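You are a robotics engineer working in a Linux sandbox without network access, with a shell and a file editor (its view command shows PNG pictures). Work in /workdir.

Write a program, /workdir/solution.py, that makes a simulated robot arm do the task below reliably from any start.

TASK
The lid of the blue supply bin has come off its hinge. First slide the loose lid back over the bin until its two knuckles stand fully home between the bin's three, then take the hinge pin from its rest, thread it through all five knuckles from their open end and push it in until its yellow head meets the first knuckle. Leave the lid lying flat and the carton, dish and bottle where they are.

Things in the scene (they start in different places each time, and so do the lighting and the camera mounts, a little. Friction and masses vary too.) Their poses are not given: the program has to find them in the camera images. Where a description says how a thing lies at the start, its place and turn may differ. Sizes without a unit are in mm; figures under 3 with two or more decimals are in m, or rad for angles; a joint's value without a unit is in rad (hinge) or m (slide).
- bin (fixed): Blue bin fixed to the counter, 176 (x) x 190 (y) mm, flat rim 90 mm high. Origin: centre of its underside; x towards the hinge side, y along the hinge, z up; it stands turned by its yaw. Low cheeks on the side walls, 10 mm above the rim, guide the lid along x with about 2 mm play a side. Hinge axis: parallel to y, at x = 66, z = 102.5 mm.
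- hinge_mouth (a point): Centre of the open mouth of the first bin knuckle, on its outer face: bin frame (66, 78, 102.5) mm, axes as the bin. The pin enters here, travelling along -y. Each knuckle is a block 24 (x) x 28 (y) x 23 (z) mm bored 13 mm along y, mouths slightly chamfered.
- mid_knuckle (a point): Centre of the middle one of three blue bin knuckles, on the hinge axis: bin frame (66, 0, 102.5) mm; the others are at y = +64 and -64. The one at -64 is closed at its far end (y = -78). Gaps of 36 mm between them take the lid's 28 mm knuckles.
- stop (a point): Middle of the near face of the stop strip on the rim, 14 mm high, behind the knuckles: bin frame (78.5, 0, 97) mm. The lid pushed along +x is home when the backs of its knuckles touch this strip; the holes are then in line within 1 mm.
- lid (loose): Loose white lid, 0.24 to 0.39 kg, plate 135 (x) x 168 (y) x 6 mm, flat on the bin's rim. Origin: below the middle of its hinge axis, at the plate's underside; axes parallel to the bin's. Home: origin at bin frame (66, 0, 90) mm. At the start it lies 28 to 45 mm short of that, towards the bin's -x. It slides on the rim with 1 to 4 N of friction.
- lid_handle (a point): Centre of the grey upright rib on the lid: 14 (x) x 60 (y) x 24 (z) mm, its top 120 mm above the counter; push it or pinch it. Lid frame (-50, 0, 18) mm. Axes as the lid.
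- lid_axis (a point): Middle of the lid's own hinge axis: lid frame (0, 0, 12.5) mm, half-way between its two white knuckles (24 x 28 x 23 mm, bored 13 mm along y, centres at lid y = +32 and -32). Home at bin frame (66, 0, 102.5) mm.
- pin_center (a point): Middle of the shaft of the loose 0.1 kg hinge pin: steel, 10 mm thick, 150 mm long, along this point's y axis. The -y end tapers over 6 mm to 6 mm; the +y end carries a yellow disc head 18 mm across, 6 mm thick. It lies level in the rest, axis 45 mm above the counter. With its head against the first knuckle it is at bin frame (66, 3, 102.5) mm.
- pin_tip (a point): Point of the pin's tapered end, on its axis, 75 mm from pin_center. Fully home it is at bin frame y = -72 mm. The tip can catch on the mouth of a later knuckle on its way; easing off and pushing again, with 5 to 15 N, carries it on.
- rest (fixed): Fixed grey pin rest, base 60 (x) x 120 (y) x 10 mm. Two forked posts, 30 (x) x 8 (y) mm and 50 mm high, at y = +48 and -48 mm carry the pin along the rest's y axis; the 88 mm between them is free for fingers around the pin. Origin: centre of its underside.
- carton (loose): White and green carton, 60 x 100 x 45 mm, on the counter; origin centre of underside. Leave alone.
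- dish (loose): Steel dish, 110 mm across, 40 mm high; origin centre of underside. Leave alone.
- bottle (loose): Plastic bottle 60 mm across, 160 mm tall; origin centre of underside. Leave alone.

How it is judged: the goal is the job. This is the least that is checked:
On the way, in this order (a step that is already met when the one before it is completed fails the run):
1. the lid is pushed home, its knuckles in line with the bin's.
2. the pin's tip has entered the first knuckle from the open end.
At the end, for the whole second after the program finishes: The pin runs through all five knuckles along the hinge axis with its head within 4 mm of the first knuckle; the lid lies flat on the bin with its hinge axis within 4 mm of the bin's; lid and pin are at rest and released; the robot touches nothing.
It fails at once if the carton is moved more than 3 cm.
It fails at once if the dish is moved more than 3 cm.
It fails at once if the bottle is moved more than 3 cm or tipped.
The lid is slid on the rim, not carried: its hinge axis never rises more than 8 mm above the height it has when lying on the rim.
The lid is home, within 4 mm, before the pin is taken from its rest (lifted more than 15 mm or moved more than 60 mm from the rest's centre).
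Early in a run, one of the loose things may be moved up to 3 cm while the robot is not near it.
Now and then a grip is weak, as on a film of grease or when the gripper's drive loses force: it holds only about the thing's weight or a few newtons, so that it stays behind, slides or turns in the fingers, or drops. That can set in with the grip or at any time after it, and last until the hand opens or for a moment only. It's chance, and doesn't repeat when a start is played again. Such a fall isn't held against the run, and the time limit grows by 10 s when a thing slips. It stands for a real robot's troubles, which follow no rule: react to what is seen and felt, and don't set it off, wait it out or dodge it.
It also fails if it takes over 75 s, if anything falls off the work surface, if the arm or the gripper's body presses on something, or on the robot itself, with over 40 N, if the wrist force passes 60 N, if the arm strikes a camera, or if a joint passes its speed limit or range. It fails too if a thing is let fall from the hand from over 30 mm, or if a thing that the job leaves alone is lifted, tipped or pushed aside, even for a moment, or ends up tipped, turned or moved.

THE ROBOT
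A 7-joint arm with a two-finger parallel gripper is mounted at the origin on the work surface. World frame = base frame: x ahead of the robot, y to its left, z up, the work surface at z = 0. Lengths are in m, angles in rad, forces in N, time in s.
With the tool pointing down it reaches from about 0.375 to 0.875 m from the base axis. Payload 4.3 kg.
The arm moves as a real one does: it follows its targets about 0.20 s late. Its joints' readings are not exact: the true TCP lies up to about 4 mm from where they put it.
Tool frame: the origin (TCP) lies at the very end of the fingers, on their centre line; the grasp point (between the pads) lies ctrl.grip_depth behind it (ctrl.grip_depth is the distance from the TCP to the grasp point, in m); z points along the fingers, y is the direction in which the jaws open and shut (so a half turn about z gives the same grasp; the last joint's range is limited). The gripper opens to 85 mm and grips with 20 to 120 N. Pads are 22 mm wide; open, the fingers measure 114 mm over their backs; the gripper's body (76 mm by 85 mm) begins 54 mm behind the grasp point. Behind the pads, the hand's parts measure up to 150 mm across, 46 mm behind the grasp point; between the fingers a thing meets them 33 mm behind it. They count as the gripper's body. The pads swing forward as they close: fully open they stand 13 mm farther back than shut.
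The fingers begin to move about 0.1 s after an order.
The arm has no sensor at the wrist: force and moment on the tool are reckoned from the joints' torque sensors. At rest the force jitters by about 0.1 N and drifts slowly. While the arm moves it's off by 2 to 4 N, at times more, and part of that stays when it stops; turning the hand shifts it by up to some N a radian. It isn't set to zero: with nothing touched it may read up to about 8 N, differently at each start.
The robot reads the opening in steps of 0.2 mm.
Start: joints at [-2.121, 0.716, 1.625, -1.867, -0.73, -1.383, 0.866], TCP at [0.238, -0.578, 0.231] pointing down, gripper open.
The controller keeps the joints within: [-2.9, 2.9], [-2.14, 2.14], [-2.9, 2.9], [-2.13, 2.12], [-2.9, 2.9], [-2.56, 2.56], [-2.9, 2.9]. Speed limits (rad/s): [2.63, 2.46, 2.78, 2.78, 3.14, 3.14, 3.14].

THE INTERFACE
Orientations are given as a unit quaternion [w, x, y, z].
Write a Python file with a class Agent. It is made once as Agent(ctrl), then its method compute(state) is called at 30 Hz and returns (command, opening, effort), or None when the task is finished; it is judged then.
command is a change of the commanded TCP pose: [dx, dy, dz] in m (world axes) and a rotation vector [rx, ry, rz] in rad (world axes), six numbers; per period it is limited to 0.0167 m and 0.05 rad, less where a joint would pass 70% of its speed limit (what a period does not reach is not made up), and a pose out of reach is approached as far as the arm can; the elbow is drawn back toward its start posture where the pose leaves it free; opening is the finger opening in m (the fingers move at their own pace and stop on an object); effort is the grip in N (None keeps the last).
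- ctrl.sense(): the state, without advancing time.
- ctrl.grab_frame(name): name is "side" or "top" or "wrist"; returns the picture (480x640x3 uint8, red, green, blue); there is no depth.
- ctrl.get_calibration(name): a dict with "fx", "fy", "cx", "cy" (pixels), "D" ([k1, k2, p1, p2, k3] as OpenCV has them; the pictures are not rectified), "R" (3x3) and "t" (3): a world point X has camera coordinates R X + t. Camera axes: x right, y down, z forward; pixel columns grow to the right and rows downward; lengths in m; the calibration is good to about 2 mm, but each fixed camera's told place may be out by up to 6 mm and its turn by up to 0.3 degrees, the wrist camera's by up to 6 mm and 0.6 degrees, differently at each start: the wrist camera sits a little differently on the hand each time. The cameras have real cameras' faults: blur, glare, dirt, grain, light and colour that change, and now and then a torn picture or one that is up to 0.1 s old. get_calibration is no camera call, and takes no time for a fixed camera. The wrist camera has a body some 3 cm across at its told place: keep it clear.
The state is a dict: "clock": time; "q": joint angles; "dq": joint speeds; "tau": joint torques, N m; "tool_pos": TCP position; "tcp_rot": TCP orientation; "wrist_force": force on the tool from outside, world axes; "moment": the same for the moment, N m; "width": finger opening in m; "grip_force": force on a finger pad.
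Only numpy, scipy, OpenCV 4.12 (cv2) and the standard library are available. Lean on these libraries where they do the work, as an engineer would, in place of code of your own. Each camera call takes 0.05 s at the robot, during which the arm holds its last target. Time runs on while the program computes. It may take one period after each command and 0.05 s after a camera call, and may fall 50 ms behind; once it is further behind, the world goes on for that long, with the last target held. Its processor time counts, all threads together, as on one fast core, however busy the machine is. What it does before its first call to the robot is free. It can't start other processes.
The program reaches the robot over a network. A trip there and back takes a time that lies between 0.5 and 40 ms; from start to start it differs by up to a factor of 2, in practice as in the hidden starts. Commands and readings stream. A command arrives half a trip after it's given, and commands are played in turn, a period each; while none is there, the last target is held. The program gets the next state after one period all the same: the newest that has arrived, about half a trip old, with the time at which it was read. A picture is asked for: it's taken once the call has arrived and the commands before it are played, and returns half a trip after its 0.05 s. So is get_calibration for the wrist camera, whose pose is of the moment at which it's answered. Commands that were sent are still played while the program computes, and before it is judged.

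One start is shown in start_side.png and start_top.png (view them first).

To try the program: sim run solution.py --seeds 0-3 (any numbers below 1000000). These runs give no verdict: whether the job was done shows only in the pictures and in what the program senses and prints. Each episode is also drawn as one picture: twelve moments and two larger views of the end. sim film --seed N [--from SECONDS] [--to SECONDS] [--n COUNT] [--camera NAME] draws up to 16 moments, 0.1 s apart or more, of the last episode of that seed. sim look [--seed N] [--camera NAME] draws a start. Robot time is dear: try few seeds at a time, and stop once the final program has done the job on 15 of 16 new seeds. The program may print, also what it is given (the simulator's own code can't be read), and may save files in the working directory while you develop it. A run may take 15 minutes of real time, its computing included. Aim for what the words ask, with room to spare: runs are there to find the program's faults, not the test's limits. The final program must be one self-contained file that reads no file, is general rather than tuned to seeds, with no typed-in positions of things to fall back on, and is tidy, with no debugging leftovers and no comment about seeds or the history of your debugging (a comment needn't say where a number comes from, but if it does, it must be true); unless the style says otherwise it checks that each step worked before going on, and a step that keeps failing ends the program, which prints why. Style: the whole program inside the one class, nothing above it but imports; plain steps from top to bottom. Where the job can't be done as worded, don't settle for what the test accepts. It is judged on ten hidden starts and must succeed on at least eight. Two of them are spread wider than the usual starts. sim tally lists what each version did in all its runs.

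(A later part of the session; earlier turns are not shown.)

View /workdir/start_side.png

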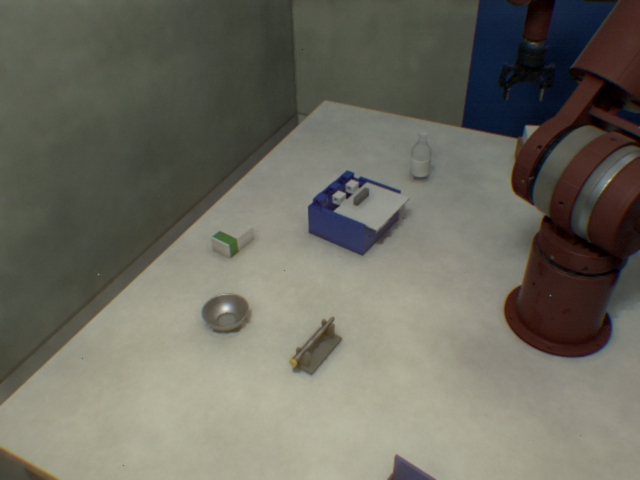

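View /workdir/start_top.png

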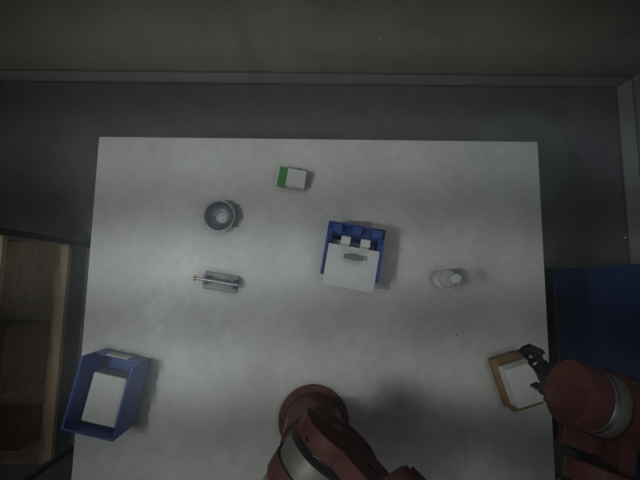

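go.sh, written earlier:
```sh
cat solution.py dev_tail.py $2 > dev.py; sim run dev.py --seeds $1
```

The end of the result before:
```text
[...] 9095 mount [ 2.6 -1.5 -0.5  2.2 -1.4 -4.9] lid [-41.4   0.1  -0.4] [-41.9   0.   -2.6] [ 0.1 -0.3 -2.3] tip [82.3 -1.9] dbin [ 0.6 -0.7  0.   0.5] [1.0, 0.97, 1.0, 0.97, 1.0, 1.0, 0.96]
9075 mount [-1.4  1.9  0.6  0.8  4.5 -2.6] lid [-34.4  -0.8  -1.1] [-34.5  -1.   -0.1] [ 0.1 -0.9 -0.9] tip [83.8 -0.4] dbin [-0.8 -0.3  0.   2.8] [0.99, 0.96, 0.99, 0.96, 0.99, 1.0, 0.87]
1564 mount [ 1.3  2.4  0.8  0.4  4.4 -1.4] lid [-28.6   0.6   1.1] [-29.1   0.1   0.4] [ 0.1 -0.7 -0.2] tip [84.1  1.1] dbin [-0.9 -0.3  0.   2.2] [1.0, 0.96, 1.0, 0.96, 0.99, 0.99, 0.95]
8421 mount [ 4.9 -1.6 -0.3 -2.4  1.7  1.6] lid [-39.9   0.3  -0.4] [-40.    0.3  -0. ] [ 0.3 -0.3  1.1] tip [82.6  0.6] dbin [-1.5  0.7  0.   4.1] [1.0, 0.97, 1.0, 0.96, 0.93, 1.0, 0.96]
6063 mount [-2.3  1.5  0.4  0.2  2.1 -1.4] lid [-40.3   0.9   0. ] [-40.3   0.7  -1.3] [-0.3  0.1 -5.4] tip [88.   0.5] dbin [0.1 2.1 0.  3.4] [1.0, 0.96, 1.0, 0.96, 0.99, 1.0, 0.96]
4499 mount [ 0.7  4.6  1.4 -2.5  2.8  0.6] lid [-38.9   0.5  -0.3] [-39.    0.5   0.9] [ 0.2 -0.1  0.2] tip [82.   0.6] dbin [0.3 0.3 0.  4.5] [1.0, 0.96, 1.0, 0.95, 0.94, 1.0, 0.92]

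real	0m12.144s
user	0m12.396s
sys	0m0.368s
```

```bash
cd /workdir; python3 - <<'E'
s=open('solution.py').read()
def rep(a,b):
    global s
    assert s.count(a)==1,(s.count(a),a)
    s=s.replace(a,b)
rep("        shares = [np.sum(np.abs(e) < 1.5)","        tolerance = 1 + reaches[-1] / 4\n        shares = [np.sum(np.abs(e) < tolerance)")
rep('''                    return view
            yield from self.wait(0.2)
''','''                    return view
            yield from self.move(self.pose + [0, 0, 0.015, 0, 0])
''')
open('solution.py','w').write(s)
E
sh go.sh 101,104 h_trace.py | grep -v -e head_shift -e drawn
cat h_trace.py > ha.py; sed "s/%s/1.9/" h_drop.py | sed 's/Dev=Agent/Dev2=Agent/; s/(Dev)/(Dev2)/' >> ha.py;  sh go.sh 20-23 ha.py | grep -v -e head_shift -e drawn -e sight_pin -e ' push '
```

```text
seed 101: ran (48.49 s, 0.6 s of it while the program computed)
  peaks (forces smoothed over 0.04 s; joint_speed as a share of its limit): {'wrist_N': 16.86, 'joint_speed': 0.6}
  printed:
    d/r_1799216432060847219.pkl
    6.5 find_bin [-0.0404  0.0008  0.0004] w 85.0 F 0
    10.7 push False w 0.0 F 0 [-0.0117  0.0002  0.1072] [-0.6 -0.8 -3.3]
    11.8 push True w 0.0 F 5 [-0.0016  0.0001  0.1072] [-10.8   0.1   8.1]
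    14.1 close_lid None w 0.0 F 0
    14.1 spot_head [0.6218 0.3558 0.045 ] w 0.0 F 0
    17.6 sight_pin [ 0.6565  0.26    0.3158  0.6198  0.3625  0.045  -1.5116] w 85.0 F 0
    19.4 sight_pin [ 0.5865  0.2638  0.316   0.62    0.3636  0.045  -1.5116] w 85.0 F 0
    19.4 find_pin [ 0.6199  0.3631  0.045  -1.5116  0.    ] w 85.0 F 0
    24.3 pick_pin True w 7.4 F 59
    26.3 sight_tip_and_hinge [0.0829 0.0005] w 7.4 F 59
    28.7 carry_pin 0.0829 w 7.4 F 59
    33.3 push False w 7.4 F 59 [0.0658 0.1002 0.0939] [0.1 1.8 0. ]
    34.7 thread_pin 0.1691 w 21.9 F 0
    43.0 push False w 0.0 F 0 [0.0656 0.1015 0.0961] [ 1.1  0.7 -0.5]
    44.0 push True w 0.0 F 4 [0.0655 0.0939 0.0959] [-1.9  8.2  0.6]
    47.0 push_pin_home True w 0.0 F 0
    Done: the lid is home and the pin is through all five knuckles.
seed 104: ran (51.34 s, 0.61 s of it while the program computed)
  peaks (forces smoothed over 0.04 s; joint_speed as a share of its limit): {'wrist_N': 19.16, 'joint_speed': 0.61}
  printed:
    d/r_1799216432066829183.pkl
    8.2 find_bin [-0.039   0.0004 -0.001 ] w 85.0 F 0
    12.8 push False w 0.0 F 1 [-0.0106  0.001   0.108 ] [-1.4 -0.2  1.3]
    13.9 push True w -0.0 F 5 [-0.001   0.0005  0.1077] [-9.6  6.9  9.7]
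    16.3 close_lid None w 0.0 F 0
    16.3 spot_head [0.6174 0.2614 0.045 ] w 0.0 F 0
    19.8 sight_pin [ 0.6292  0.1592  0.3182  0.6226  0.2648  0.045  -2.1146] w 85.0 F 0
    21.9 sight_pin [ 0.5616  0.1878  0.3188  0.6252  0.2659  0.045  -2.1156] w 85.0 F 0
    21.9 find_pin [ 0.6239  0.2653  0.045  -2.1154  0.    ] w 85.0 F 0
    26.8 pick_pin True w 7.4 F 59
    29.1 sight_tip_and_hinge [0.082  0.0004] w 7.4 F 59
    31.6 carry_pin 0.082 w 7.4 F 59
    36.1 push False w 7.4 F 59 [0.066  0.1001 0.0952] [-1.5  4.3 -2. ]
    37.6 thread_pin 0.17 w 21.9 F 0
    45.9 push False w 0.0 F 0 [0.0657 0.1017 0.0962] [ 0.7  0.3 -0.5]
    46.9 push True w 0.0 F 4 [0.0658 0.0943 0.0966] [ 2.   9.2 -3.5]
    49.9 push_pin_home True w 0.0 F 0
    Done: the lid is home and the pin is through all five knuckles.
2 run
seed 20: ran (66.14 s, 0.58 s of it while the program computed)
  peaks (forces smoothed over 0.04 s; joint_speed as a share of its limit): {'wrist_N': 28.96, 'joint_speed': 0.71}
  printed:
    d/r_1799216469124693199.pkl
    6.6 find_bin [-0.0387 -0.0009 -0.001 ] w 85.0 F 0
    14.2 close_lid None w 0.0 F 0
    14.2 spot_head [0.5823 0.2473 0.045 ] w 0.0 F 0
    19.3 find_pin [ 0.5797  0.2516  0.045  -1.7113  0.    ] w 85.0 F 0
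    24.1 pick_pin True w 7.4 F 60
    26.3 carry_pin None w 0.0 F 0
    27.1 spot_head [0.721  0.1563 0.045 ] w 85.0 F 0
    32.2 find_pin [ 0.7425  0.1264  0.0092 -2.5514 -0.027 ] w 85.0 F 0
    40.6 pick_pin True w 7.4 F 59
    43.0 sight_tip_and_hinge [ 0.0838 -0.0004] w 7.4 F 59
    45.8 carry_pin 0.0838 w 7.4 F 59
    51.9 thread_pin 0.1682 w 21.9 F 0
    64.7 push_pin_home True w 0.0 F 0
    Done: the lid is home and the pin is through all five knuckles.
seed 21: stopped at 75.00 s: out of time (75.0 s, 0.71 s of it while the program computed)
  peaks (forces smoothed over 0.04 s; joint_speed as a share of its limit): {'wrist_N': 38.49, 'joint_speed': 0.71}
  printed:
    d/r_1799216469130354323.pkl
    7.1 find_bin [-0.0333  0.0012  0.0011] w 85.0 F 0
    15.4 close_lid None w 0.0 F 0
    15.4 spot_head [0.436 0.384 0.045] w 0.0 F 0
    20.4 find_pin [ 0.4438  0.385   0.045  -1.5086  0.    ] w 85.0 F 0
    25.8 pick_pin True w 7.4 F 59
    28.4 carry_pin None w 0.0 F 0
    29.2 spot_head [0.6212 0.2933 0.045 ] w 85.0 F 0
    33.0 find_pin [ 0.6506  0.2641  0.0092 -1.9282 -0.027 ] w 85.0 F 0
    39.8 pick_pin False w 24.0 F 1
    41.1 spot_head [0.6205 0.2944 0.045 ] w 85.0 F 0
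    44.6 find_pin [ 0.651   0.2636  0.0092 -1.93   -0.027 ] w 85.0 F 0
    51.4 pick_pin False w 24.0 F 7
    52.7 spot_head [0.6203 0.2936 0.045 ] w 85.0 F 0
    56.2 find_pin [ 0.6509  0.2635  0.0092 -1.929  -0.027 ] w 85.0 F 0
    64.7 pick_pin True w 7.4 F 59
    66.5 sight_tip_and_hinge [0.0832 0.0005] w 7.4 F 59
    69.8 carry_pin 0.0832 w 7.4 F 59
seed 22: ran (73.69 s, 0.72 s of it while the program computed)
  peaks (forces smoothed over 0.04 s; joint_speed as a share of its limit): {'wrist_N': 30.28, 'joint_speed': 0.55}
  printed:
    d/r_1799216469138722129.pkl
    8.5 find_bin [-0.0363  0.0012  0.0016] w 85.0 F 0
    16.4 close_lid None w 0.0 F 0
    16.4 spot_head [0.4937 0.2267 0.045 ] w 0.0 F 0
    20.9 find_pin [ 0.4976  0.229   0.045  -1.7679  0.    ] w 85.0 F 0
    24.5 pick_pin False w 24.0 F 0
    25.7 spot_head [0.4942 0.2266 0.045 ] w 85.0 F 0
    29.1 find_pin [ 0.4984  0.2279  0.045  -1.769   0.    ] w 85.0 F 0
    34.0 pick_pin True w 7.4 F 60
    36.2 carry_pin None w 0.0 F 0
    37.0 spot_head [0.6653 0.204  0.045 ] w 85.0 F 0
    41.3 find_pin [ 0.6927  0.1714  0.0092 -1.8837 -0.027 ] w 85.0 F 0
    49.7 pick_pin True w 7.4 F 59
    51.2 sight_tip_and_hinge [0.0832 0.0006] w 7.4 F 59
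    53.8 carry_pin 0.0832 w 7.4 F 59
    59.8 thread_pin 0.1688 w 21.9 F 0
    72.2 push_pin_home True w 0.0 F 0
    Done: the lid is home and the pin is through all five knuckles.
seed 23: ran (62.83 s, 0.68 s of it while the program computed)
  peaks (forces smoothed over 0.04 s; joint_speed as a share of its limit): {'wrist_N': 23.5, 'joint_speed': 0.65}
  printed:
    d/r_1799216469121229936.pkl
    5.9 find_bin [-0.032   0.0007 -0.0008] w 85.0 F 0
    13.3 close_lid None w 0.0 F 0
    13.3 spot_head [0.5602 0.3238 0.045 ] w 0.0 F 0
    18.4 find_pin [ 0.5675  0.3239  0.045  -1.5919  0.    ] w 85.0 F 0
    23.4 pick_pin True w 7.4 F 59
    25.5 carry_pin None w 0.0 F 0
    26.3 spot_head [0.6346 0.2035 0.045 ] w 85.0 F 0
    30.3 find_pin [ 0.6633  0.1702  0.0092 -1.9151 -0.027 ] w 85.0 F 0
    38.8 pick_pin True w 7.4 F 59
    40.7 sight_tip_and_hinge [ 0.0823 -0.0008] w 7.4 F 59
    43.1 carry_pin 0.0823 w 7.4 F 59
    49.1 thread_pin 0.1697 w 21.9 F 0
    61.4 push_pin_home True w 0.0 F 0
    Done: the lid is home and the pin is through all five knuckles.
4 run
```

```bash
cd /workdir; python3 - <<'E'
from ld import load
import numpy as np
np.set_printoptions(precision=1,suppress=True,linewidth=200)
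for k,a,b in (('2129',23.3,24.5),('4323',38.0,39.8),('4323',62.0,63.7),('3199',22.1,23.1)):
    fr,log=load(k);print(k)
    for l in [l for l in log if a<l['clock']<b][::2]: print(' ',round(l['clock'],2),round(l['width']*1e3,1),round(l['grip_force']),l['wrist_force'],(l['tool_pos']-l['pc'][:3])*1e3,round(l['tool_pos'][2]*1e3,1))
E
```

```text
2129
  23.32 24.0 0 [-1.4 -0.3 -0.9] [-1.5  0.1  1.9] 39.4
  23.38 24.0 0 [-2.  -0.9 -1.9] [-1.4  0.2  0.7] 38.2
  23.45 24.0 0 [-2.1 -0.8 -2.6] [-1.2  0.2  0.1] 37.6
  23.52 24.0 0 [-2.3 -0.8 -2.1] [-1.   0.3  0. ] 37.5
  23.58 24.0 0 [-2.5 -0.4 -2.3] [-0.8  0.3  0. ] 37.5
  23.65 24.0 0 [-2.7 -0.5 -2.2] [-0.7  0.3  0. ] 37.5
  23.72 24.0 0 [-2.  -0.7 -1.9] [-0.6  0.2  0.1] 37.6
  23.78 24.0 0 [-1.6 -0.8 -2.4] [-0.6  0.   0. ] 37.5
  23.85 24.0 0 [-1.3 -0.5 -2.3] [-0.6 -0.1  0. ] 37.5
  23.92 20.6 0 [-1.5 -0.7 -2.3] [-0.6 -0.1  0. ] 37.5
  23.98 15.2 0 [-1.5 -1.  -1.9] [-0.7 -0.1 -0.1] 37.4
  24.05 13.4 0 [-1.5 -1.  -2. ] [-0.8 -0.1 -0.3] 37.2
  24.12 11.8 8 [12.9 -7.  -1.1] [-0.6  0.  -0.3] 37.2
  24.18 9.9 11 [ 19.  -10.3  -2. ] [ 0.  -0.1 -0.3] 37.2
  24.25 9.0 21 [15.6 -7.  -1.8] [ 0.4 -0.2 -0.2] 37.3
  24.32 9.0 21 [15.8 -6.5 -2.1] [ 0.4 -0.2 -0.2] 37.3
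  24.38 17.3 0 [-2.3 -1.  -2.2] [ 0.2 -0.2 -0.3] 37.2
  24.45 23.8 0 [-2.6 -1.1 -1.9] [ 0.2 -0.1 -0.3] 37.2
4323
  38.03 24.0 0 [-1.4  0.1  2. ] [-0.6 -0.5  0.4] 4.3
  38.1 24.0 0 [-0.9 -0.1  1.8] [-0.7 -0.5  0.3] 4.0
  38.17 24.0 0 [0.1 0.6 1. ] [-0.6 -0.4  0.4] 3.7
  38.23 24.0 0 [-0.5  0.1  0.3] [-0.3 -0.4  0.5] 3.5
  38.3 24.0 0 [-0.6 -0.4 -0.3] [-0.1 -0.3  0.6] 3.3
  38.37 24.0 0 [ 0.2  0.  -0.8] [-0.1 -0.3  0.6] 3.0
  38.43 24.0 0 [ 0.4  0.2 -0.4] [-0.2 -0.3  0.5] 2.7
  38.5 24.0 0 [-0.4  0.1 -0.5] [-0.3 -0.4  0.5] 2.3
  38.57 24.0 0 [-0.1  0.5  0.4] [-0.4 -0.4  0.5] 2.0
  38.63 24.0 0 [ 0.3 -0.  -0. ] [-0.5 -0.4  0.4] 1.7
  38.7 24.0 0 [-0.1  0.   0.1] [-0.6 -0.4  0.4] 1.4
  38.77 24.0 0 [-0.1  0.1  0.4] [-0.6 -0.4  0.4] 1.0
  38.83 24.0 0 [-0.   0.3  0.9] [-0.7 -0.4  0.4] 0.7
  38.9 24.0 0 [0.7 0.4 0.6] [-0.5 -0.4  0.5] 0.5
  38.97 24.0 0 [0.6 0.1 0.5] [-0.2 -0.4  0.6] 0.3
  39.03 24.0 0 [0.4 0.1 0.5] [-0.1 -0.3  0.3] 0.0
  39.1 24.0 1 [1.1 0.2 2.4] [-0.2 -0.3 -0. ] -0.3
  39.17 24.0 8 [-0.7 -0.9 18. ] [-0.1 -0.3 -0.2] -0.5
  39.23 24.0 9 [-1.  -1.7 19.8] [-0.1 -0.4 -0.2] -0.5
  39.3 24.0 10 [-1.2 -2.1 20.4] [-0.2 -0.3 -0.2] -0.5
  39.37 24.0 10 [-1.2 -1.6 20.6] [-0.1 -0.3 -0.2] -0.5
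  39.43 23.6 13 [-1.2 -2.1 26.8] [-0.1 -0.3 -0.2] -0.5
  39.5 16.4 14 [ 2.8 -4.9 26.7] [ 0.7 -0.3  0.1] -0.2
  39.57 14.1 7 [ 0.9 -1.6 13.1] [ 1.1 -0.3  0.2] -0.1
  39.63 13.2 6 [ 1.1 -0.4 11.8] [ 1.1 -0.4  0.2] -0.1
  39.7 22.2 0 [-1.1 -0.1  0.2] [ 1.1 -0.3  0.1] -0.1
  39.77 24.0 0 [-0.6  0.2  0.8] [ 1.  -0.4 -0. ] -0.3
4323
  62.02 24.0 0 [-0.5  1.3  0.8] [-1.  -0.6  0.1] 0.8
  62.09 24.0 0 [-0.8  0.8  0.9] [-1.1 -0.6  0.1] 0.4
  62.16 24.0 0 [-0.8  0.6  1.1] [-1.2 -0.6  0.1] 0.1
  62.23 24.0 0 [-1.8  0.5  1.3] [-1.1 -0.7  0.1] -0.2
  62.29 24.0 5 [-7.7  0.9 11.2] [-0.9 -0.8 -0.1] -0.4
  62.36 24.0 11 [-12.   -0.9  24.3] [-0.9 -0.7 -0.2] -0.5
  62.42 24.0 13 [-13.6  -1.4  28.2] [-0.9 -0.7 -0.2] -0.5
  62.49 24.0 14 [-13.2  -1.2  29.6] [-0.9 -0.7 -0.2] -0.5
  62.56 24.0 14 [-13.5  -1.6  29.9] [-0.9 -0.7 -0.3] -0.5
  62.62 24.0 14 [-13.6  -1.3  30.1] [-0.8 -0.7 -0.2] -0.5
  62.69 23.6 19 [-14.1  -1.9  38. ] [-0.9 -0.8 -0.2] -0.5
  62.76 16.4 14 [-0.2 -4.7 28.1] [ 0.4 -0.8  0.1] -0.2
  62.83 14.1 6 [-0.5 -0.7 12.3] [ 1.1 -0.8  0.2] -0.0
  62.89 12.2 7 [-1.1 -0.9 13.9] [ 1.2 -0.8  0.2] -0.1
  62.96 10.4 7 [-0.1 -0.9 13.3] [ 1.2 -0.7  0.2] -0.0
  63.02 9.0 21 [-1.5 -0.8 16.7] [ 1.2 -0.8  0.2] -0.0
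  63.09 9.0 21 [-1.5 -0.6 16.5] [ 1.3 -0.7  0.3] 0.0
  63.16 9.0 21 [-1.5 -0.8 16.6] [ 1.2 -0.7  0.2] -0.0
  63.23 9.0 21 [-1.6 -0.7 16.5] [ 1.2 -0.7  0.3] 0.0
  63.29 7.6 63 [ 0.1 -2.6 30.6] [ 1.3 -0.7  0.3] -0.0
  63.36 7.6 62 [-0.2 -2.7 28.2] [ 1.3 -0.8  0.3] 0.0
  63.42 7.6 61 [-0.4 -2.5 28.2] [ 1.3 -0.7  0.3] 0.0
  63.49 7.6 61 [-0.5 -2.5 28.2] [ 1.3 -0.7  0.3] 0.0
  63.56 7.6 61 [-0.4 -2.5 28.2] [ 1.3 -0.7 -0.4] 0.0
  63.62 7.6 61 [-0.5 -2.5 28.2] [ 1.3 -0.7 -2.6] 0.0
  63.69 7.6 61 [-0.4 -2.6 28.2] [ 1.3 -0.7 -6.9] 0.1
3199
  22.11 24.0 0 [ 2.6 -0.6  1.6] [-0.5  0.   0.4] 37.9
  22.18 24.0 0 [ 2.3 -0.4  1.6] [-0.5 -0.1  0.4] 37.9
  22.24 20.6 0 [ 2.2 -0.   1.2] [-0.4 -0.2  0.4] 37.9
  22.31 15.2 0 [2.  0.3 0.8] [-0.5 -0.2  0.3] 37.8
  22.38 13.4 0 [2.3 0.1 1. ] [-0.6 -0.1  0.1] 37.6
  22.44 11.5 0 [ 2.1 -0.4  0.7] [-0.6 -0.1  0.1] 37.6
  22.51 9.7 2 [ 2.  -0.7  0.8] [-0.7 -0.1 -0. ] 37.5
  22.57 8.8 21 [ 2.4 -0.5  3.4] [-0.7 -0.1 -0. ] 37.5
  22.64 8.8 21 [ 2.4 -0.7  3.2] [-0.8  0.  -0.1] 37.4
  22.71 8.8 21 [ 3.  -0.7  3.2] [-0.8  0.2 -0. ] 37.5
  22.77 8.8 21 [ 2.8 -1.2  3.2] [-0.8  0.3 -0.1] 37.4
  22.84 7.4 60 [ 2.7 -2.4  9.7] [-0.8  0.3 -0. ] 37.5
  22.91 7.4 60 [ 2.8 -2.3  9.8] [-0.8  0.3 -0. ] 37.5
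  22.98 7.4 60 [ 2.8 -2.3  9.8] [-0.8  0.3 -0. ] 37.5
```

```bash
cd /workdir; python3 - <<'E'
s=open('solution.py').read()
def rep(a,b):
    global s
    assert s.count(a)==1,(s.count(a),a)
    s=s.replace(a,b)
rep('''            yield from self.push(down, 0.015, speed=0.0045, limit=4)
            yield from self.wait(0.3)
        self.picked_at = self.pose.copy()
''','''            touched = yield from self.push(down, 0.018, speed=0.0045, limit=4)
            yield from self.shift(-(0.001 if touched else 0.003) * down, duration=0.1)
            yield from self.wait(0.5)
        self.picked_at = self.pose.copy()
''')
rep('''        if in_rest:
            yield from self.move(grip, fine=True, duration=1.1)
''','''        if in_rest:
            yield from self.move(grip, fine=True, duration=1.1)
            self.tare()
''')
rep('''between the pads.
        self.tare()
''','''between the pads.
''')
rep("pressing = np.linalg.norm(self.force() - self.zero) > 20","pressing = (self.zero - self.force()) @ down > 25")
open('solution.py','w').write(s)
E
sh go.sh 21,22,24,25 ha.py | grep -v -e head_shift -e drawn -e sight_pin -e spot_head -e find_bin -e close_lid
```

```text
seed 21: ran (65.97 s, 0.66 s of it while the program computed)
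  peaks (forces smoothed over 0.04 s; joint_speed as a share of its limit): {'wrist_N': 36.31, 'joint_speed': 0.71}
  printed:
    d/r_1799216554802800860.pkl
    11.8 push False w 0.0 F 0 [-0.0113  0.0019  0.1071] [-1.  -1.2  0. ]
    13.1 push True w -0.0 F 5 [-0.0001  0.0019  0.1071] [-10.9   3.   11.4]
    20.4 find_pin [ 0.4437  0.385   0.045  -1.5076  0.    ] w 85.0 F 0
    25.8 pick_pin True w 7.4 F 59
    28.3 carry_pin None w 0.0 F 0
    33.0 find_pin [ 0.6495  0.2649  0.0092 -1.9206 -0.027 ] w 85.0 F 0
    39.2 push True w 24.0 F 12 [ 0.0089  0.3229 -0.0005] [-0.6 -1.4 20.7]
    40.2 pick_pin False w 24.0 F 0
    45.3 find_pin [ 0.6501  0.2649  0.0092 -1.9213 -0.027 ] w 85.0 F 0
    51.4 push True w 24.0 F 9 [ 0.0089  0.3225 -0.0004] [-7.5  0.9 14.5]
    52.4 pick_pin False w 24.0 F 3
    57.4 find_pin [ 0.6501  0.265   0.0092 -1.9214 -0.027 ] w 85.0 F 0
    63.6 push True w 24.0 F 9 [ 0.0089  0.3225 -0.0004] [-8.2 -1.9 13.6]
    64.5 pick_pin False w 24.0 F 3
    Stopped: the pin could not be brought into the hinge in four tries
seed 22: ran (69.9 s, 0.72 s of it while the program computed)
  peaks (forces smoothed over 0.04 s; joint_speed as a share of its limit): {'wrist_N': 24.49, 'joint_speed': 0.55}
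  printed:
    d/r_1799216554821293454.pkl
    12.6 push False w 0.0 F 0 [-0.0108  0.0016  0.1076] [-2.  -0.8 -2.7]
    13.6 push True w -0.0 F 6 [-0.0011  0.0014  0.1076] [-12.5   2.2   9.8]
    21.3 find_pin [ 0.4973  0.2275  0.045  -1.7659  0.    ] w 85.0 F 0
    26.2 pick_pin True w 0.0 F 0
    26.2 carry_pin None w 0.0 F 0
    30.5 find_pin [ 0.4972  0.2283  0.045  -1.7662  0.    ] w 85.0 F 0
    35.4 pick_pin True w 0.0 F 0
    35.4 carry_pin None w 0.0 F 0
    39.3 find_pin [ 0.4964  0.228   0.045  -1.767   0.    ] w 85.0 F 0
    45.3 pick_pin True w 7.4 F 60
    47.6 sight_tip_and_hinge [0.0832 0.    ] w 7.4 F 60
    50.1 carry_pin 0.0832 w 7.4 F 60
    54.7 push False w 7.4 F 60 [0.0656 0.1004 0.0947] [-0.1  0.3 -0.9]
    56.1 thread_pin 0.1688 w 21.9 F 0
    64.3 push False w 0.0 F 0 [0.0654 0.102  0.0958] [ 1.4 -1.1 -0.1]
    65.4 push True w 0.0 F 7 [0.0657 0.0942 0.0959] [-2.  11.6 -1.7]
    68.5 push_pin_home True w 0.0 F 0
    Done: the lid is home and the pin is through all five knuckles.
seed 24: ran (63.24 s, 0.6 s of it while the program computed)
  peaks (forces smoothed over 0.04 s; joint_speed as a share of its limit): {'wrist_N': 44.55, 'joint_speed': 0.56}
  printed:
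    d/r_1799216554808543835.pkl
    10.5 push False w 0.0 F 0 [-0.0117  0.0006  0.1073] [-4.7  1.4 -0.1]
    11.5 push True w -0.0 F 4 [-0.0019  0.0005  0.1073] [-10.9   2.6  10.6]
    18.6 find_pin [ 0.4339  0.2746  0.045  -1.4666  0.    ] w 85.0 F 0
    23.5 pick_pin True w 7.4 F 59
    25.7 carry_pin None w 0.0 F 0
    30.4 find_pin [ 0.5555  0.1976  0.0092 -1.655  -0.027 ] w 85.0 F 0
    36.8 push True w 24.0 F 15 [ 0.0769  0.1818 -0.0006] [-1.3  1.  23.5]
    37.7 pick_pin False w 24.0 F 13
    42.6 find_pin [ 0.5552  0.1978  0.0092 -1.6553 -0.027 ] w 85.0 F 0
    48.8 push True w 24.0 F 12 [ 0.076   0.1815 -0.0006] [-1.6 -0.3 16.7]
    49.8 pick_pin False w 24.0 F 12
    54.7 find_pin [ 0.5552  0.1979  0.0092 -1.6573 -0.027 ] w 85.0 F 0
    60.9 push True w 24.0 F 14 [ 0.0758  0.1815 -0.0007] [-5.6 -1.2 22.7]
    61.8 pick_pin False w 24.0 F 12
    Stopped: the pin could not be brought into the hinge in four tries
seed 25: ran (65.78 s, 0.62 s of it while the program computed)
  peaks (forces smoothed over 0.04 s; joint_speed as a share of its limit): {'wrist_N': 39.94, 'joint_speed': 0.52}
  printed:
    d/r_1799216554939000728.pkl
    11.3 push False w 0.0 F 0 [-0.0113 -0.0005  0.1073] [-2.8  0.9 -0.7]
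    12.6 push True w -0.0 F 5 [-0.0009 -0.0015  0.1067] [-10.9  -1.    1.7]
    19.8 find_pin [ 0.3851  0.3335  0.045  -1.5295  0.    ] w 85.0 F 0
    24.7 pick_pin True w 7.4 F 59
    27.8 carry_pin None w 0.0 F 0
    32.7 find_pin [ 0.5598  0.2616  0.0092 -1.812  -0.027 ] w 85.0 F 0
    38.9 push True w 24.0 F 10 [-0.0482  0.4584 -0.0003] [-7.  -0.8 13.1]
    39.8 pick_pin False w 24.0 F 5
    45.0 find_pin [ 0.5605  0.2613  0.0092 -1.8119 -0.027 ] w 85.0 F 0
    51.3 push True w 24.0 F 9 [-0.0471  0.4573 -0.0003] [-3.   0.8 15.3]
    52.2 pick_pin False w 24.0 F 4
    57.2 find_pin [ 0.5602  0.2612  0.0092 -1.8125 -0.027 ] w 85.0 F 0
    63.4 push True w 24.0 F 8 [-0.0475  0.4571 -0.0003] [-2.9  1.3 13.1]
    64.3 pick_pin False w 24.0 F 5
    Stopped: the pin could not be brought into the hinge in four tries
4 run
```

```bash
cd /workdir; python3 - <<'E'
from ld import load
import numpy as np
np.set_printoptions(precision=1,suppress=True,linewidth=200)
for k,a,b in (('3835',36.6,37.8),('3454',24.4,26.2),('3454',33.9,35.2),('3454',43.5,44.7)):
    fr,log=load(k);print(k)
    for l in [l for l in log if a<l['clock']<b][::2]: print(' ',round(l['clock'],2),round(l['width']*1e3,1),round(l['grip_force'],1),l['wrist_force'],(l['tool_pos']-l['pc'][:3])*1e3,round(l['tool_pos'][2]*1e3,1))
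E
python3 tr.py 3835 31 39
```

View /workdir/m.png

```text
3835
  36.62 24.0 0.0 [0.8 0.6 0.4] [-0.7  0.2  1. ] -0.1
  36.68 24.0 4.2 [-0.2  0.3  8.5] [-0.7  0.2  1. ] -0.4
  36.75 24.0 14.9 [-4.6  0.7 29.6] [-0.6  0.2 -1.2] -0.6
  36.82 24.0 18.2 [-7.6 -0.4 35.8] [-0.6  0.2 -2.1] -0.6
  36.88 24.0 18.5 [-7.7 -1.5 36.3] [-0.6  0.3 -2.1] -0.6
  36.95 24.0 18.5 [-7.7 -1.6 36.3] [-0.5  0.3 -2. ] -0.6
  37.02 24.0 18.5 [-7.6 -1.7 36.2] [-0.5  0.3 -2.1] -0.6
  37.08 24.0 18.5 [-7.7 -1.6 36.3] [-0.6  0.3 -2.1] -0.6
  37.15 24.0 18.5 [-7.7 -1.5 36.5] [-0.6  0.3 -2.1] -0.6
  37.22 24.0 18.5 [-7.7 -1.5 36.4] [-0.6  0.3 -2.1] -0.6
  37.28 24.0 18.5 [-7.6 -1.5 36.4] [-0.6  0.3 -2.1] -0.6
  37.35 24.0 18.5 [-7.7 -1.5 36.4] [-0.6  0.3 -2.1] -0.6
  37.42 24.0 18.5 [-7.6 -1.6 36.5] [-0.6  0.3 -2.1] -0.6
  37.48 24.0 18.5 [-7.6 -1.5 36.5] [-0.6  0.2 -2.1] -0.6
  37.55 24.0 14.1 [-4.  -1.3 28. ] [-0.5  0.3 -2. ] -0.6
  37.62 24.0 13.2 [-4.1 -1.  26. ] [-0.5  0.3 -2. ] -0.6
  37.68 24.0 13.1 [-4.1 -0.9 26. ] [-0.5  0.3 -2.1] -0.6
  37.75 24.0 13.1 [-4.1 -0.9 25.9] [-0.5  0.3 -2.7] -0.5
3454
  24.43 14.3 0.0 [-1.1 -1.1 -2.1] [-0.2 -0.7 -0.1] 37.4
  24.5 12.5 0.0 [-1.6 -1.1 -1.6] [-0.3 -0.6 -0.3] 37.2
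  24.57 10.6 5.7 [ 9.8 -5.5 -1.9] [-0.2 -0.5 -0.4] 37.1
  24.63 9.0 17.0 [12.1 -5.4 -0.8] [ 0.3 -0.6 -0.3] 37.2
  24.7 9.0 20.5 [ 9.  -1.3  0.4] [ 0.3 -0.7 -0.3] 37.2
  24.77 9.0 20.5 [ 9.1 -1.3  0.4] [ 0.4 -0.7 -0.3] 37.2
  24.83 9.0 20.4 [ 9.3 -2.2 -0.8] [ 0.3 -0.7 -0.3] 37.2
  24.9 9.2 17.1 [ 9.  -2.1 -1.8] [ 0.3 -0.7 -0.3] 37.2
  24.97 9.7 6.4 [ 8.4 -2.  -2. ] [ 0.3 -0.7 -0.3] 37.2
  25.03 9.7 5.3 [ 7.9 -1.9 -2. ] [ 0.3 -0.7 -0.3] 37.2
  25.1 9.7 5.3 [ 8. -2. -2.] [ 0.3 -0.7 -0.4] 37.2
  25.25 9.7 5.3 [ 7.9 -2.  -2. ] [ 0.3 -0.7 -1. ] 37.1
  25.32 9.7 5.3 [ 7.9 -2.  -1.9] [ 0.3 -0.7 -2.9] 37.2
  25.38 9.7 5.3 [ 7.9 -1.9 -1.9] [ 0.3 -0.7 -6.8] 37.2
  25.45 9.7 5.3 [ 8.  -1.9 -2. ] [  0.3  -0.7 -12.5] 37.2
  25.52 9.7 4.9 [ 5.8 -2.3 -2. ] [  0.4  -0.7 -20. ] 37.3
  25.58 9.7 6.1 [11.5 -2.6 -2.8] [  0.3  -0.5 -27.7] 38.5
  25.65 11.8 5.8 [10.  -3.8 -4.9] [ -0.7  -0.5 -34.4] 41.8
  25.72 13.4 0.9 [ 3.   0.2 -4. ] [ -1.7  -0.4 -39.1] 47.3
  25.78 4.6 0.0 [-0.3 -0.4 -4.2] [ -2.7  -0.3 -41.5] 54.8
  25.85 0.0 0.0 [-1.3 -0.4 -2.4] [ -3.1  -0.1 -40.9] 64.4
  25.92 0.0 0.0 [-0.5 -2.4 -2.9] [ -2.    0.3 -37.5] 75.3
  25.98 0.0 0.0 [-0.8  0.2 -3. ] [ -0.5   0.6 -32.2] 86.3
  26.05 0.0 0.0 [-1.  -1.1 -3.4] [  0.4   0.4 -25.9] 96.5
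  26.12 0.0 0.0 [-1.  -1.6 -3.8] [  0.7   0.1 -19. ] 105.4
  26.18 0.0 0.0 [-1. -1. -1.] [  0.7  -0.1 -12.3] 112.7
3454
  33.92 9.0 20.6 [19.  -5.4 -1.1] [ 0.5 -0.7 -0.4] 37.1
  33.98 9.0 20.5 [19.4 -5.  -2.3] [ 0.5 -0.7 -0.4] 37.1
  34.05 9.9 6.7 [11.7 -3.1 -3.1] [ 0.4 -0.7 -0.4] 37.1
  34.12 10.2 5.2 [ 8.6 -2.4 -2.9] [ 0.4 -0.8 -0.4] 37.1
  34.18 10.2 5.2 [ 8.7 -2.5 -2.8] [ 0.4 -0.7 -0.4] 37.1
  34.33 10.2 5.2 [ 8.6 -2.4 -2.9] [ 0.3 -0.7 -0.6] 37.1
  34.4 10.2 5.2 [ 8.6 -2.4 -2.8] [ 0.4 -0.7 -1.8] 37.1
  34.47 10.2 5.2 [ 8.7 -2.4 -2.8] [ 0.4 -0.7 -4.7] 37.1
  34.53 10.2 5.2 [ 8.6 -2.4 -2.9] [ 0.4 -0.7 -9.5] 37.1
  34.6 10.2 5.1 [ 8.6 -2.3 -2.9] [  0.4  -0.7 -16.2] 37.1
  34.67 10.2 5.1 [ 9.3 -3.1 -3.5] [  0.4  -0.6 -24. ] 37.6
  34.73 11.3 8.1 [16.2 -4.  -5.6] [ -0.3  -0.4 -31.3] 39.8
  34.8 14.3 6.5 [11.7 -3.6 -5. ] [ -1.8  -0.4 -37.2] 44.1
  34.87 13.9 0.0 [ 0.8  0.2 -4.4] [ -3.6  -0.5 -41. ] 50.4
  34.93 3.0 0.0 [-0.3 -1.7 -5.9] [ -5.5  -0.8 -42.5] 58.5
  35.0 0.0 0.0 [-0.6 -2.3 -4.3] [ -6.   -0.8 -40.8] 68.5
  35.07 0.0 0.0 [ 0.2 -2.2 -3.1] [ -4.7  -0.5 -36.5] 79.5
  35.13 0.0 0.0 [-1.6 -1.5 -3.1] [ -3.2  -0.3 -30.6] 90.1
3454
  43.52 13.4 0.0 [ 0.  -2.  -4.3] [ 0.6  0.1 -0.1] 37.4
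  43.58 11.5 5.1 [ 9.7 -6.8 -4.2] [ 0.7  0.3 -0.1] 37.4
  43.65 9.9 9.0 [15.2 -9.1 -3.8] [1.3 0.5 0.2] 37.7
  43.72 9.0 20.7 [ 6.2 -3.8 -4.2] [1.9 0.8 0.3] 37.8
  43.78 9.0 20.7 [ 5.7 -3.4 -4.1] [1.9 0.8 0.3] 37.8
  43.85 9.0 20.7 [ 5.7 -3.5 -4.2] [2.  0.8 0.3] 37.8
  43.92 9.0 20.7 [ 5.7 -3.4 -4.3] [1.9 0.8 0.3] 37.8
  43.98 7.4 59.5 [ 6.1 -2.2 -3.9] [1.9 0.8 0.3] 37.8
  44.05 7.4 59.5 [ 6.1 -2.2 -3.9] [1.9 0.8 0.3] 37.8
  44.12 7.4 59.5 [ 6.1 -2.1 -3.8] [1.9 0.8 0.3] 37.8
  44.27 7.4 59.5 [ 6.2 -2.1 -3.9] [1.9 0.8 0.1] 37.8
  44.34 7.4 59.5 [ 6.1 -2.2 -3.9] [ 1.9  0.8 -1.1] 37.8
  44.41 7.4 59.5 [ 6.1 -2.1 -3.9] [ 2.   0.8 -3.9] 37.8
  44.48 7.4 59.5 [ 6.  -2.6 -3.7] [ 1.9  0.8 -8.7] 37.8
  44.54 7.4 59.2 [16.1 -4.1 -7.5] [  1.7   0.8 -15.4] 37.9
  44.61 7.4 59.2 [14.5 -3.1 -7.5] [  1.7   0.8 -22.9] 38.6
  44.67 7.4 59.2 [ 19.8  -5.2 -10.2] [  1.6   0.5 -29.9] 41.2
```

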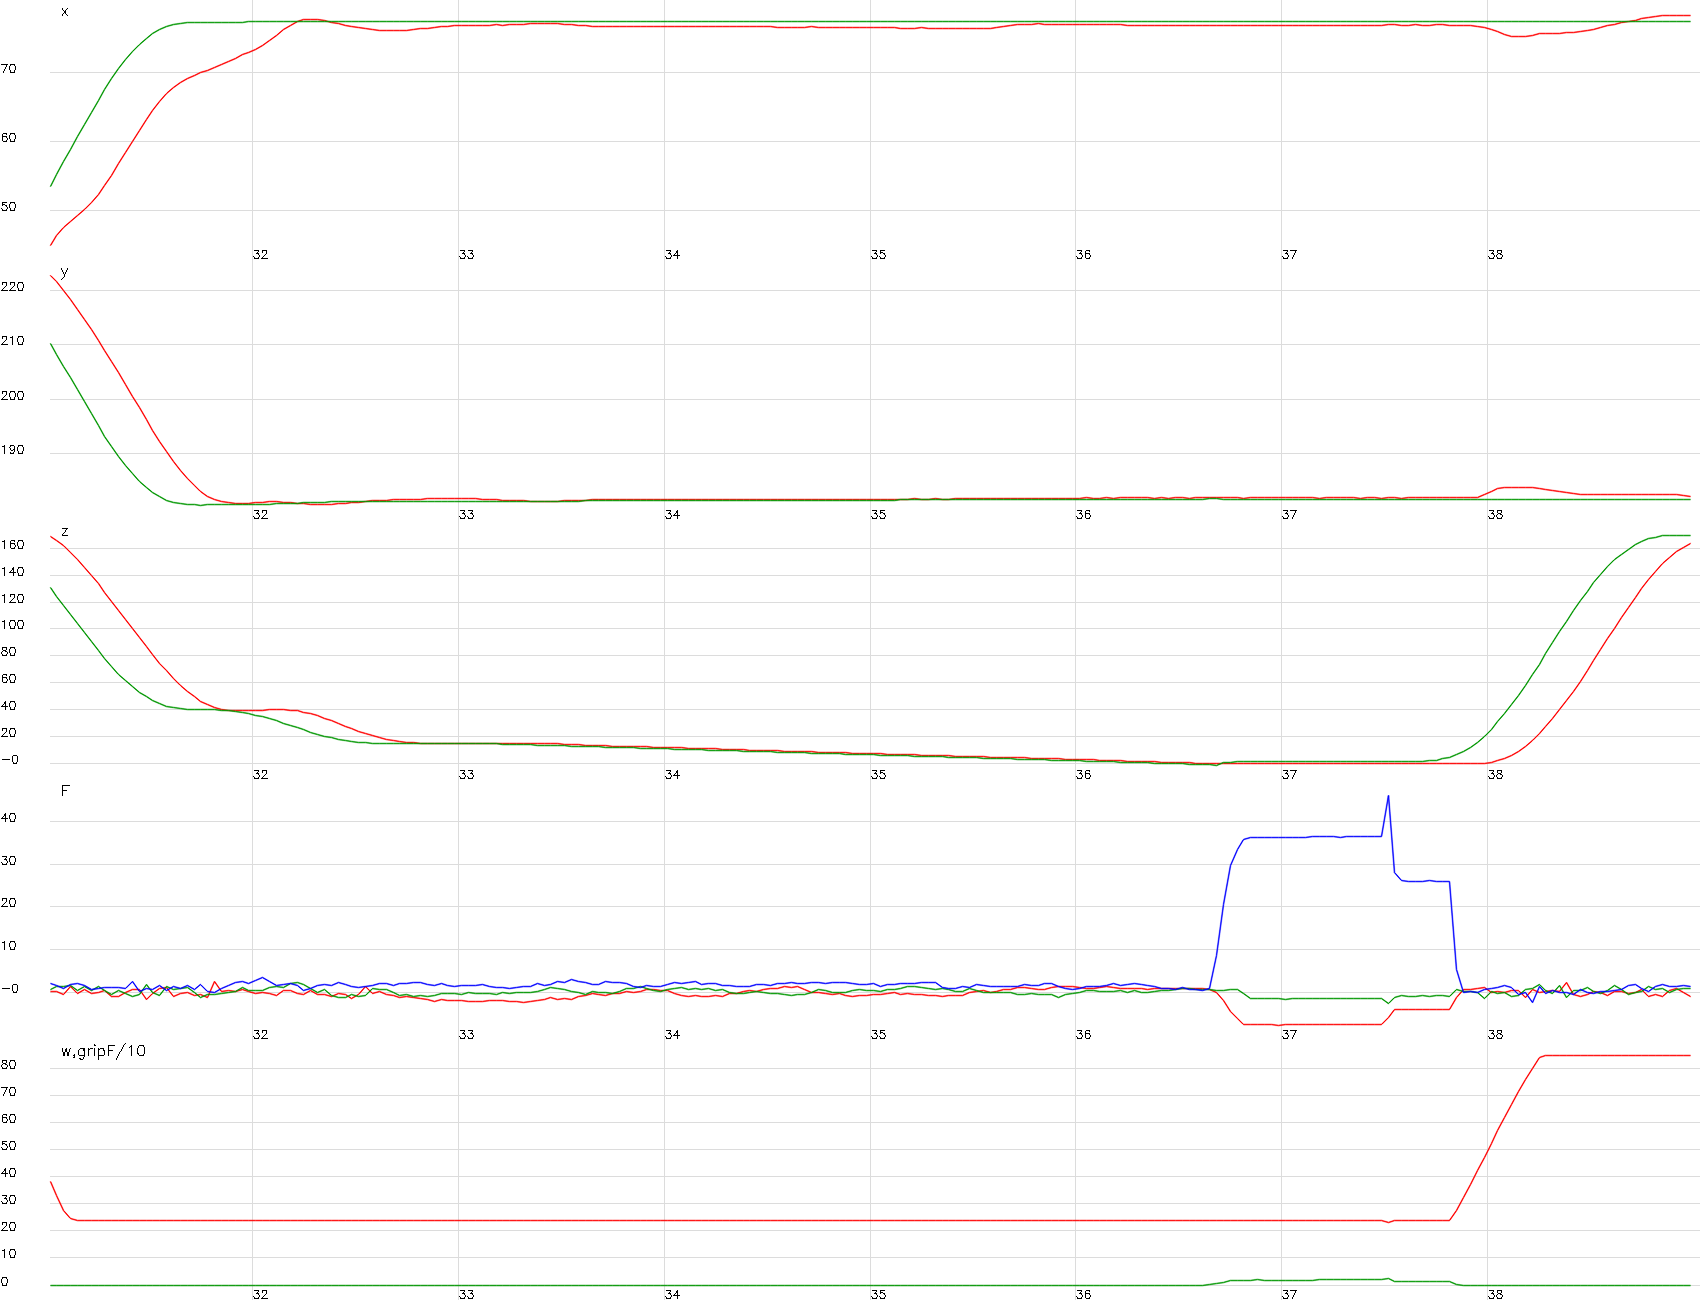

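```bash
cd /workdir; python3 - <<'E'
s=open('solution.py').read()
def rep(a,b):
    global s
    assert s.count(a)==1,(s.count(a),a)
    s=s.replace(a,b)
i=s.index("        else:   # feel for what");j=s.index("        self.picked_at = self.pose.copy()")
s=s[:i]+'''        else:   # the pin lies on something: feel the way down, and stay just above that
            yield from self.move(grip - np.r_[0.014 * down, 0, 0], duration=0.9)
            self.tare()
            if (yield from self.push(down, 0.018 if lower else 0.012, speed=0.004, limit=4)):
                # Joint friction swallows a small reversal, so go well up and come down anew.
                above = np.r_[self.pose[:3] - 0.001 * down, self.pose[3:]]
                yield from self.shift(-0.008 * down, duration=0.4)
                yield from self.wait(0.2)
                yield from self.move(above, fine=True, duration=0.7)
            yield from self.wait(0.2)
'''+s[j:]
rep('''    def pick_pin(self, head, heading, pitch):
        """Grips the pin near its balance point and lifts it. False if the fingers missed it."""''','''    def pick_pin(self, head, heading, pitch, lower):
        """Grips the pin near its balance point and lifts it. False if the fingers missed it.
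        With `lower` they reach farther down for a pin that is not in its rest."""''')
rep('''        for _ in range(4):
            pin = yield from self.find_pin()
            if not (yield from self.pick_pin(*pin)):
                continue
''','''        picked = True
        for _ in range(5):
            pin = yield from self.find_pin()
            picked = yield from self.pick_pin(*pin, lower=not picked)
            if not picked:
                continue
''')
rep("in four tries","in five tries")
rep("@ down, 0.005)","@ down, 0.004)")
open('solution.py','w').write(s)
E
sh go.sh 21,24,25 ha.py | grep -v -e head_shift -e drawn -e sight_pin -e spot_head -e find_bin -e close_lid
cp ha.py hb.py; cat >> hb.py <<'E'
    def pick_pin(s,*a,lower): return (yield from super().pick_pin(*a,lower=True))
E
sh go.sh 26 hb.py | grep -v -e head_shift -e drawn -e sight_pin -e spot_head -e find_bin -e close_lid
```

```text
seed 21: ran (64.9 s, 0.68 s of it while the program computed)
  peaks (forces smoothed over 0.04 s; joint_speed as a share of its limit): {'wrist_N': 17.04, 'joint_speed': 0.71}
  printed:
    d/r_1799216652620406885.pkl
    11.8 push False w 0.0 F 0 [-0.0112  0.0019  0.1071] [-1.1 -1.1 -0.5]
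    13.1 push True w -0.0 F 5 [-0.0002  0.0019  0.1071] [-10.1   2.9  10.1]
    20.3 find_pin [ 0.4439  0.385   0.045  -1.5095  0.    ] w 85.0 F 0
    25.7 pick_pin True w 7.4 F 59
    28.3 carry_pin None w 0.0 F 0
    32.9 find_pin [ 0.6508  0.2645  0.0092 -1.9241 -0.027 ] w 85.0 F 0
    38.7 push False w 24.0 F 0 [0.0098 0.3227 0.002 ] [ 1.4 -0.2 -0.6]
    41.0 pick_pin True w 7.4 F 59
    42.8 sight_tip_and_hinge [0.0835 0.0004] w 7.4 F 59
    45.4 carry_pin 0.0835 w 7.4 F 59
    50.0 push False w 7.4 F 59 [0.066  0.0996 0.0959] [-1.2  4.2  0.1]
    51.5 thread_pin 0.1685 w 21.9 F 0
    59.7 push False w 0.0 F 0 [0.0656 0.1014 0.0957] [-0.6  2.4  1.5]
    60.4 push True w 0.0 F 4 [0.0657 0.0951 0.0962] [ 1.4  9.  -1. ]
    63.5 push_pin_home True w 0.0 F 0
    Done: the lid is home and the pin is through all five knuckles.
seed 24: ran (61.77 s, 0.61 s of it while the program computed)
  peaks (forces smoothed over 0.04 s; joint_speed as a share of its limit): {'wrist_N': 16.31, 'joint_speed': 0.56}
  printed:
    d/r_1799216652592436095.pkl
    10.6 push False w 0.0 F 0 [-0.0115  0.0005  0.1073] [-4.3  0.7 -0.8]
    11.6 push True w -0.0 F 5 [-0.0019  0.0005  0.1073] [-10.9   2.5  10.5]
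    18.7 find_pin [ 0.4339  0.2746  0.045  -1.4666  0.    ] w 85.0 F 0
    23.6 pick_pin True w 7.4 F 59
    25.6 carry_pin None w 0.0 F 0
    30.2 find_pin [ 0.5622  0.1969  0.0092 -1.6792 -0.027 ] w 85.0 F 0
    35.9 push False w 24.0 F 0 [0.0815 0.1805 0.0022] [1.6 1.1 0.1]
    38.2 pick_pin True w 7.4 F 59
    39.6 sight_tip_and_hinge [ 0.0832 -0.0008] w 7.4 F 59
    42.0 carry_pin 0.0832 w 7.4 F 59
    46.6 push False w 7.4 F 59 [0.0645 0.1002 0.0963] [-0.4  1.9 -1.2]
    48.0 thread_pin 0.1688 w 21.9 F 0
    56.3 push False w 0.0 F 0 [0.0653 0.1018 0.0959] [ 0.3 -1.9  0.3]
    57.3 push True w 0.0 F 6 [0.0655 0.0944 0.096 ] [-0.7 11.6  2.7]
    60.3 push_pin_home True w 0.0 F 0
    Done: the lid is home and the pin is through all five knuckles.
seed 25: ran (65.49 s, 0.65 s of it while the program computed)
  peaks (forces smoothed over 0.04 s; joint_speed as a share of its limit): {'wrist_N': 23.88, 'joint_speed': 0.52}
  printed:
    d/r_1799216652585545130.pkl
    11.3 push False w 0.0 F 0 [-0.0113 -0.0005  0.1073] [-2.1  1.  -1.3]
    12.7 push True w -0.0 F 5 [-0.0009 -0.0015  0.1067] [-10.6  -1.1   1.3]
    19.8 find_pin [ 0.385   0.3335  0.045  -1.5294  0.    ] w 85.0 F 0
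    24.7 pick_pin True w 7.4 F 59
    27.7 carry_pin None w 0.0 F 0
    32.6 find_pin [ 0.5596  0.2603  0.0092 -1.8198 -0.027 ] w 85.0 F 0
    38.3 push False w 24.0 F 0 [-0.049   0.4571  0.002 ] [-1.1  0.1 -0.7]
    40.6 pick_pin True w 7.4 F 59
    43.2 sight_tip_and_hinge [0.0841 0.001 ] w 7.4 F 59
    45.6 carry_pin 0.0841 w 7.4 F 59
    50.3 push False w 7.4 F 59 [0.0661 0.1002 0.0957] [ 0.3  0.4 -1.3]
    51.7 thread_pin 0.1679 w 21.9 F 0
    60.0 push False w 0.0 F 0 [0.0651 0.1018 0.0956] [-0.4  0.9 -1.1]
    61.0 push True w 0.0 F 6 [0.0653 0.0937 0.0958] [-2.9 11.8  3.6]
    64.0 push_pin_home True w 0.0 F 0
    Done: the lid is home and the pin is through all five knuckles.
3 run
seed 26: ran (69.05 s, 0.63 s of it while the program computed)
  peaks (forces smoothed over 0.04 s; joint_speed as a share of its limit): {'wrist_N': 36.73, 'joint_speed': 0.71}
  printed:
    d/r_1799216696970679377.pkl
    12.5 push False w 0.0 F 0 [-0.0117  0.001   0.1069] [-1.5 -1.7 -1.6]
    13.8 push True w 0.0 F 6 [-0.0004  0.0007  0.1068] [-11.6  -0.2   9.8]
    21.2 find_pin [ 0.4173  0.3442  0.045  -1.5991  0.    ] w 85.0 F 0
    26.1 pick_pin True w 7.4 F 59
    28.3 carry_pin None w 0.0 F 0
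    33.9 find_pin [ 0.6254  0.2698  0.0092 -1.8843 -0.027 ] w 85.0 F 0
    40.6 push True w 24.0 F 7 [ 0.0556  0.2342 -0.0004] [-3.7  0.9 11.6]
    44.6 pick_pin True w 9.2 F 16
    46.2 sight_tip_and_hinge [0.0841 0.0022] w 9.2 F 16
    49.0 carry_pin 0.0841 w 9.2 F 16
    53.7 push False w 9.2 F 15 [0.0682 0.1005 0.098 ] [-1.8  0.3 -1.5]
    55.2 thread_pin 0.1679 w 21.9 F 0
    63.7 push False w 0.0 F 0 [0.0659 0.1017 0.0965] [ 0.9 -1.1  0.3]
    64.5 push True w 0.0 F 7 [0.066  0.0954 0.0969] [ 0.4 12.  -2.9]
    67.6 push_pin_home True w 0.0 F 0
    Done: the lid is home and the pin is through all five knuckles.
1 run
```

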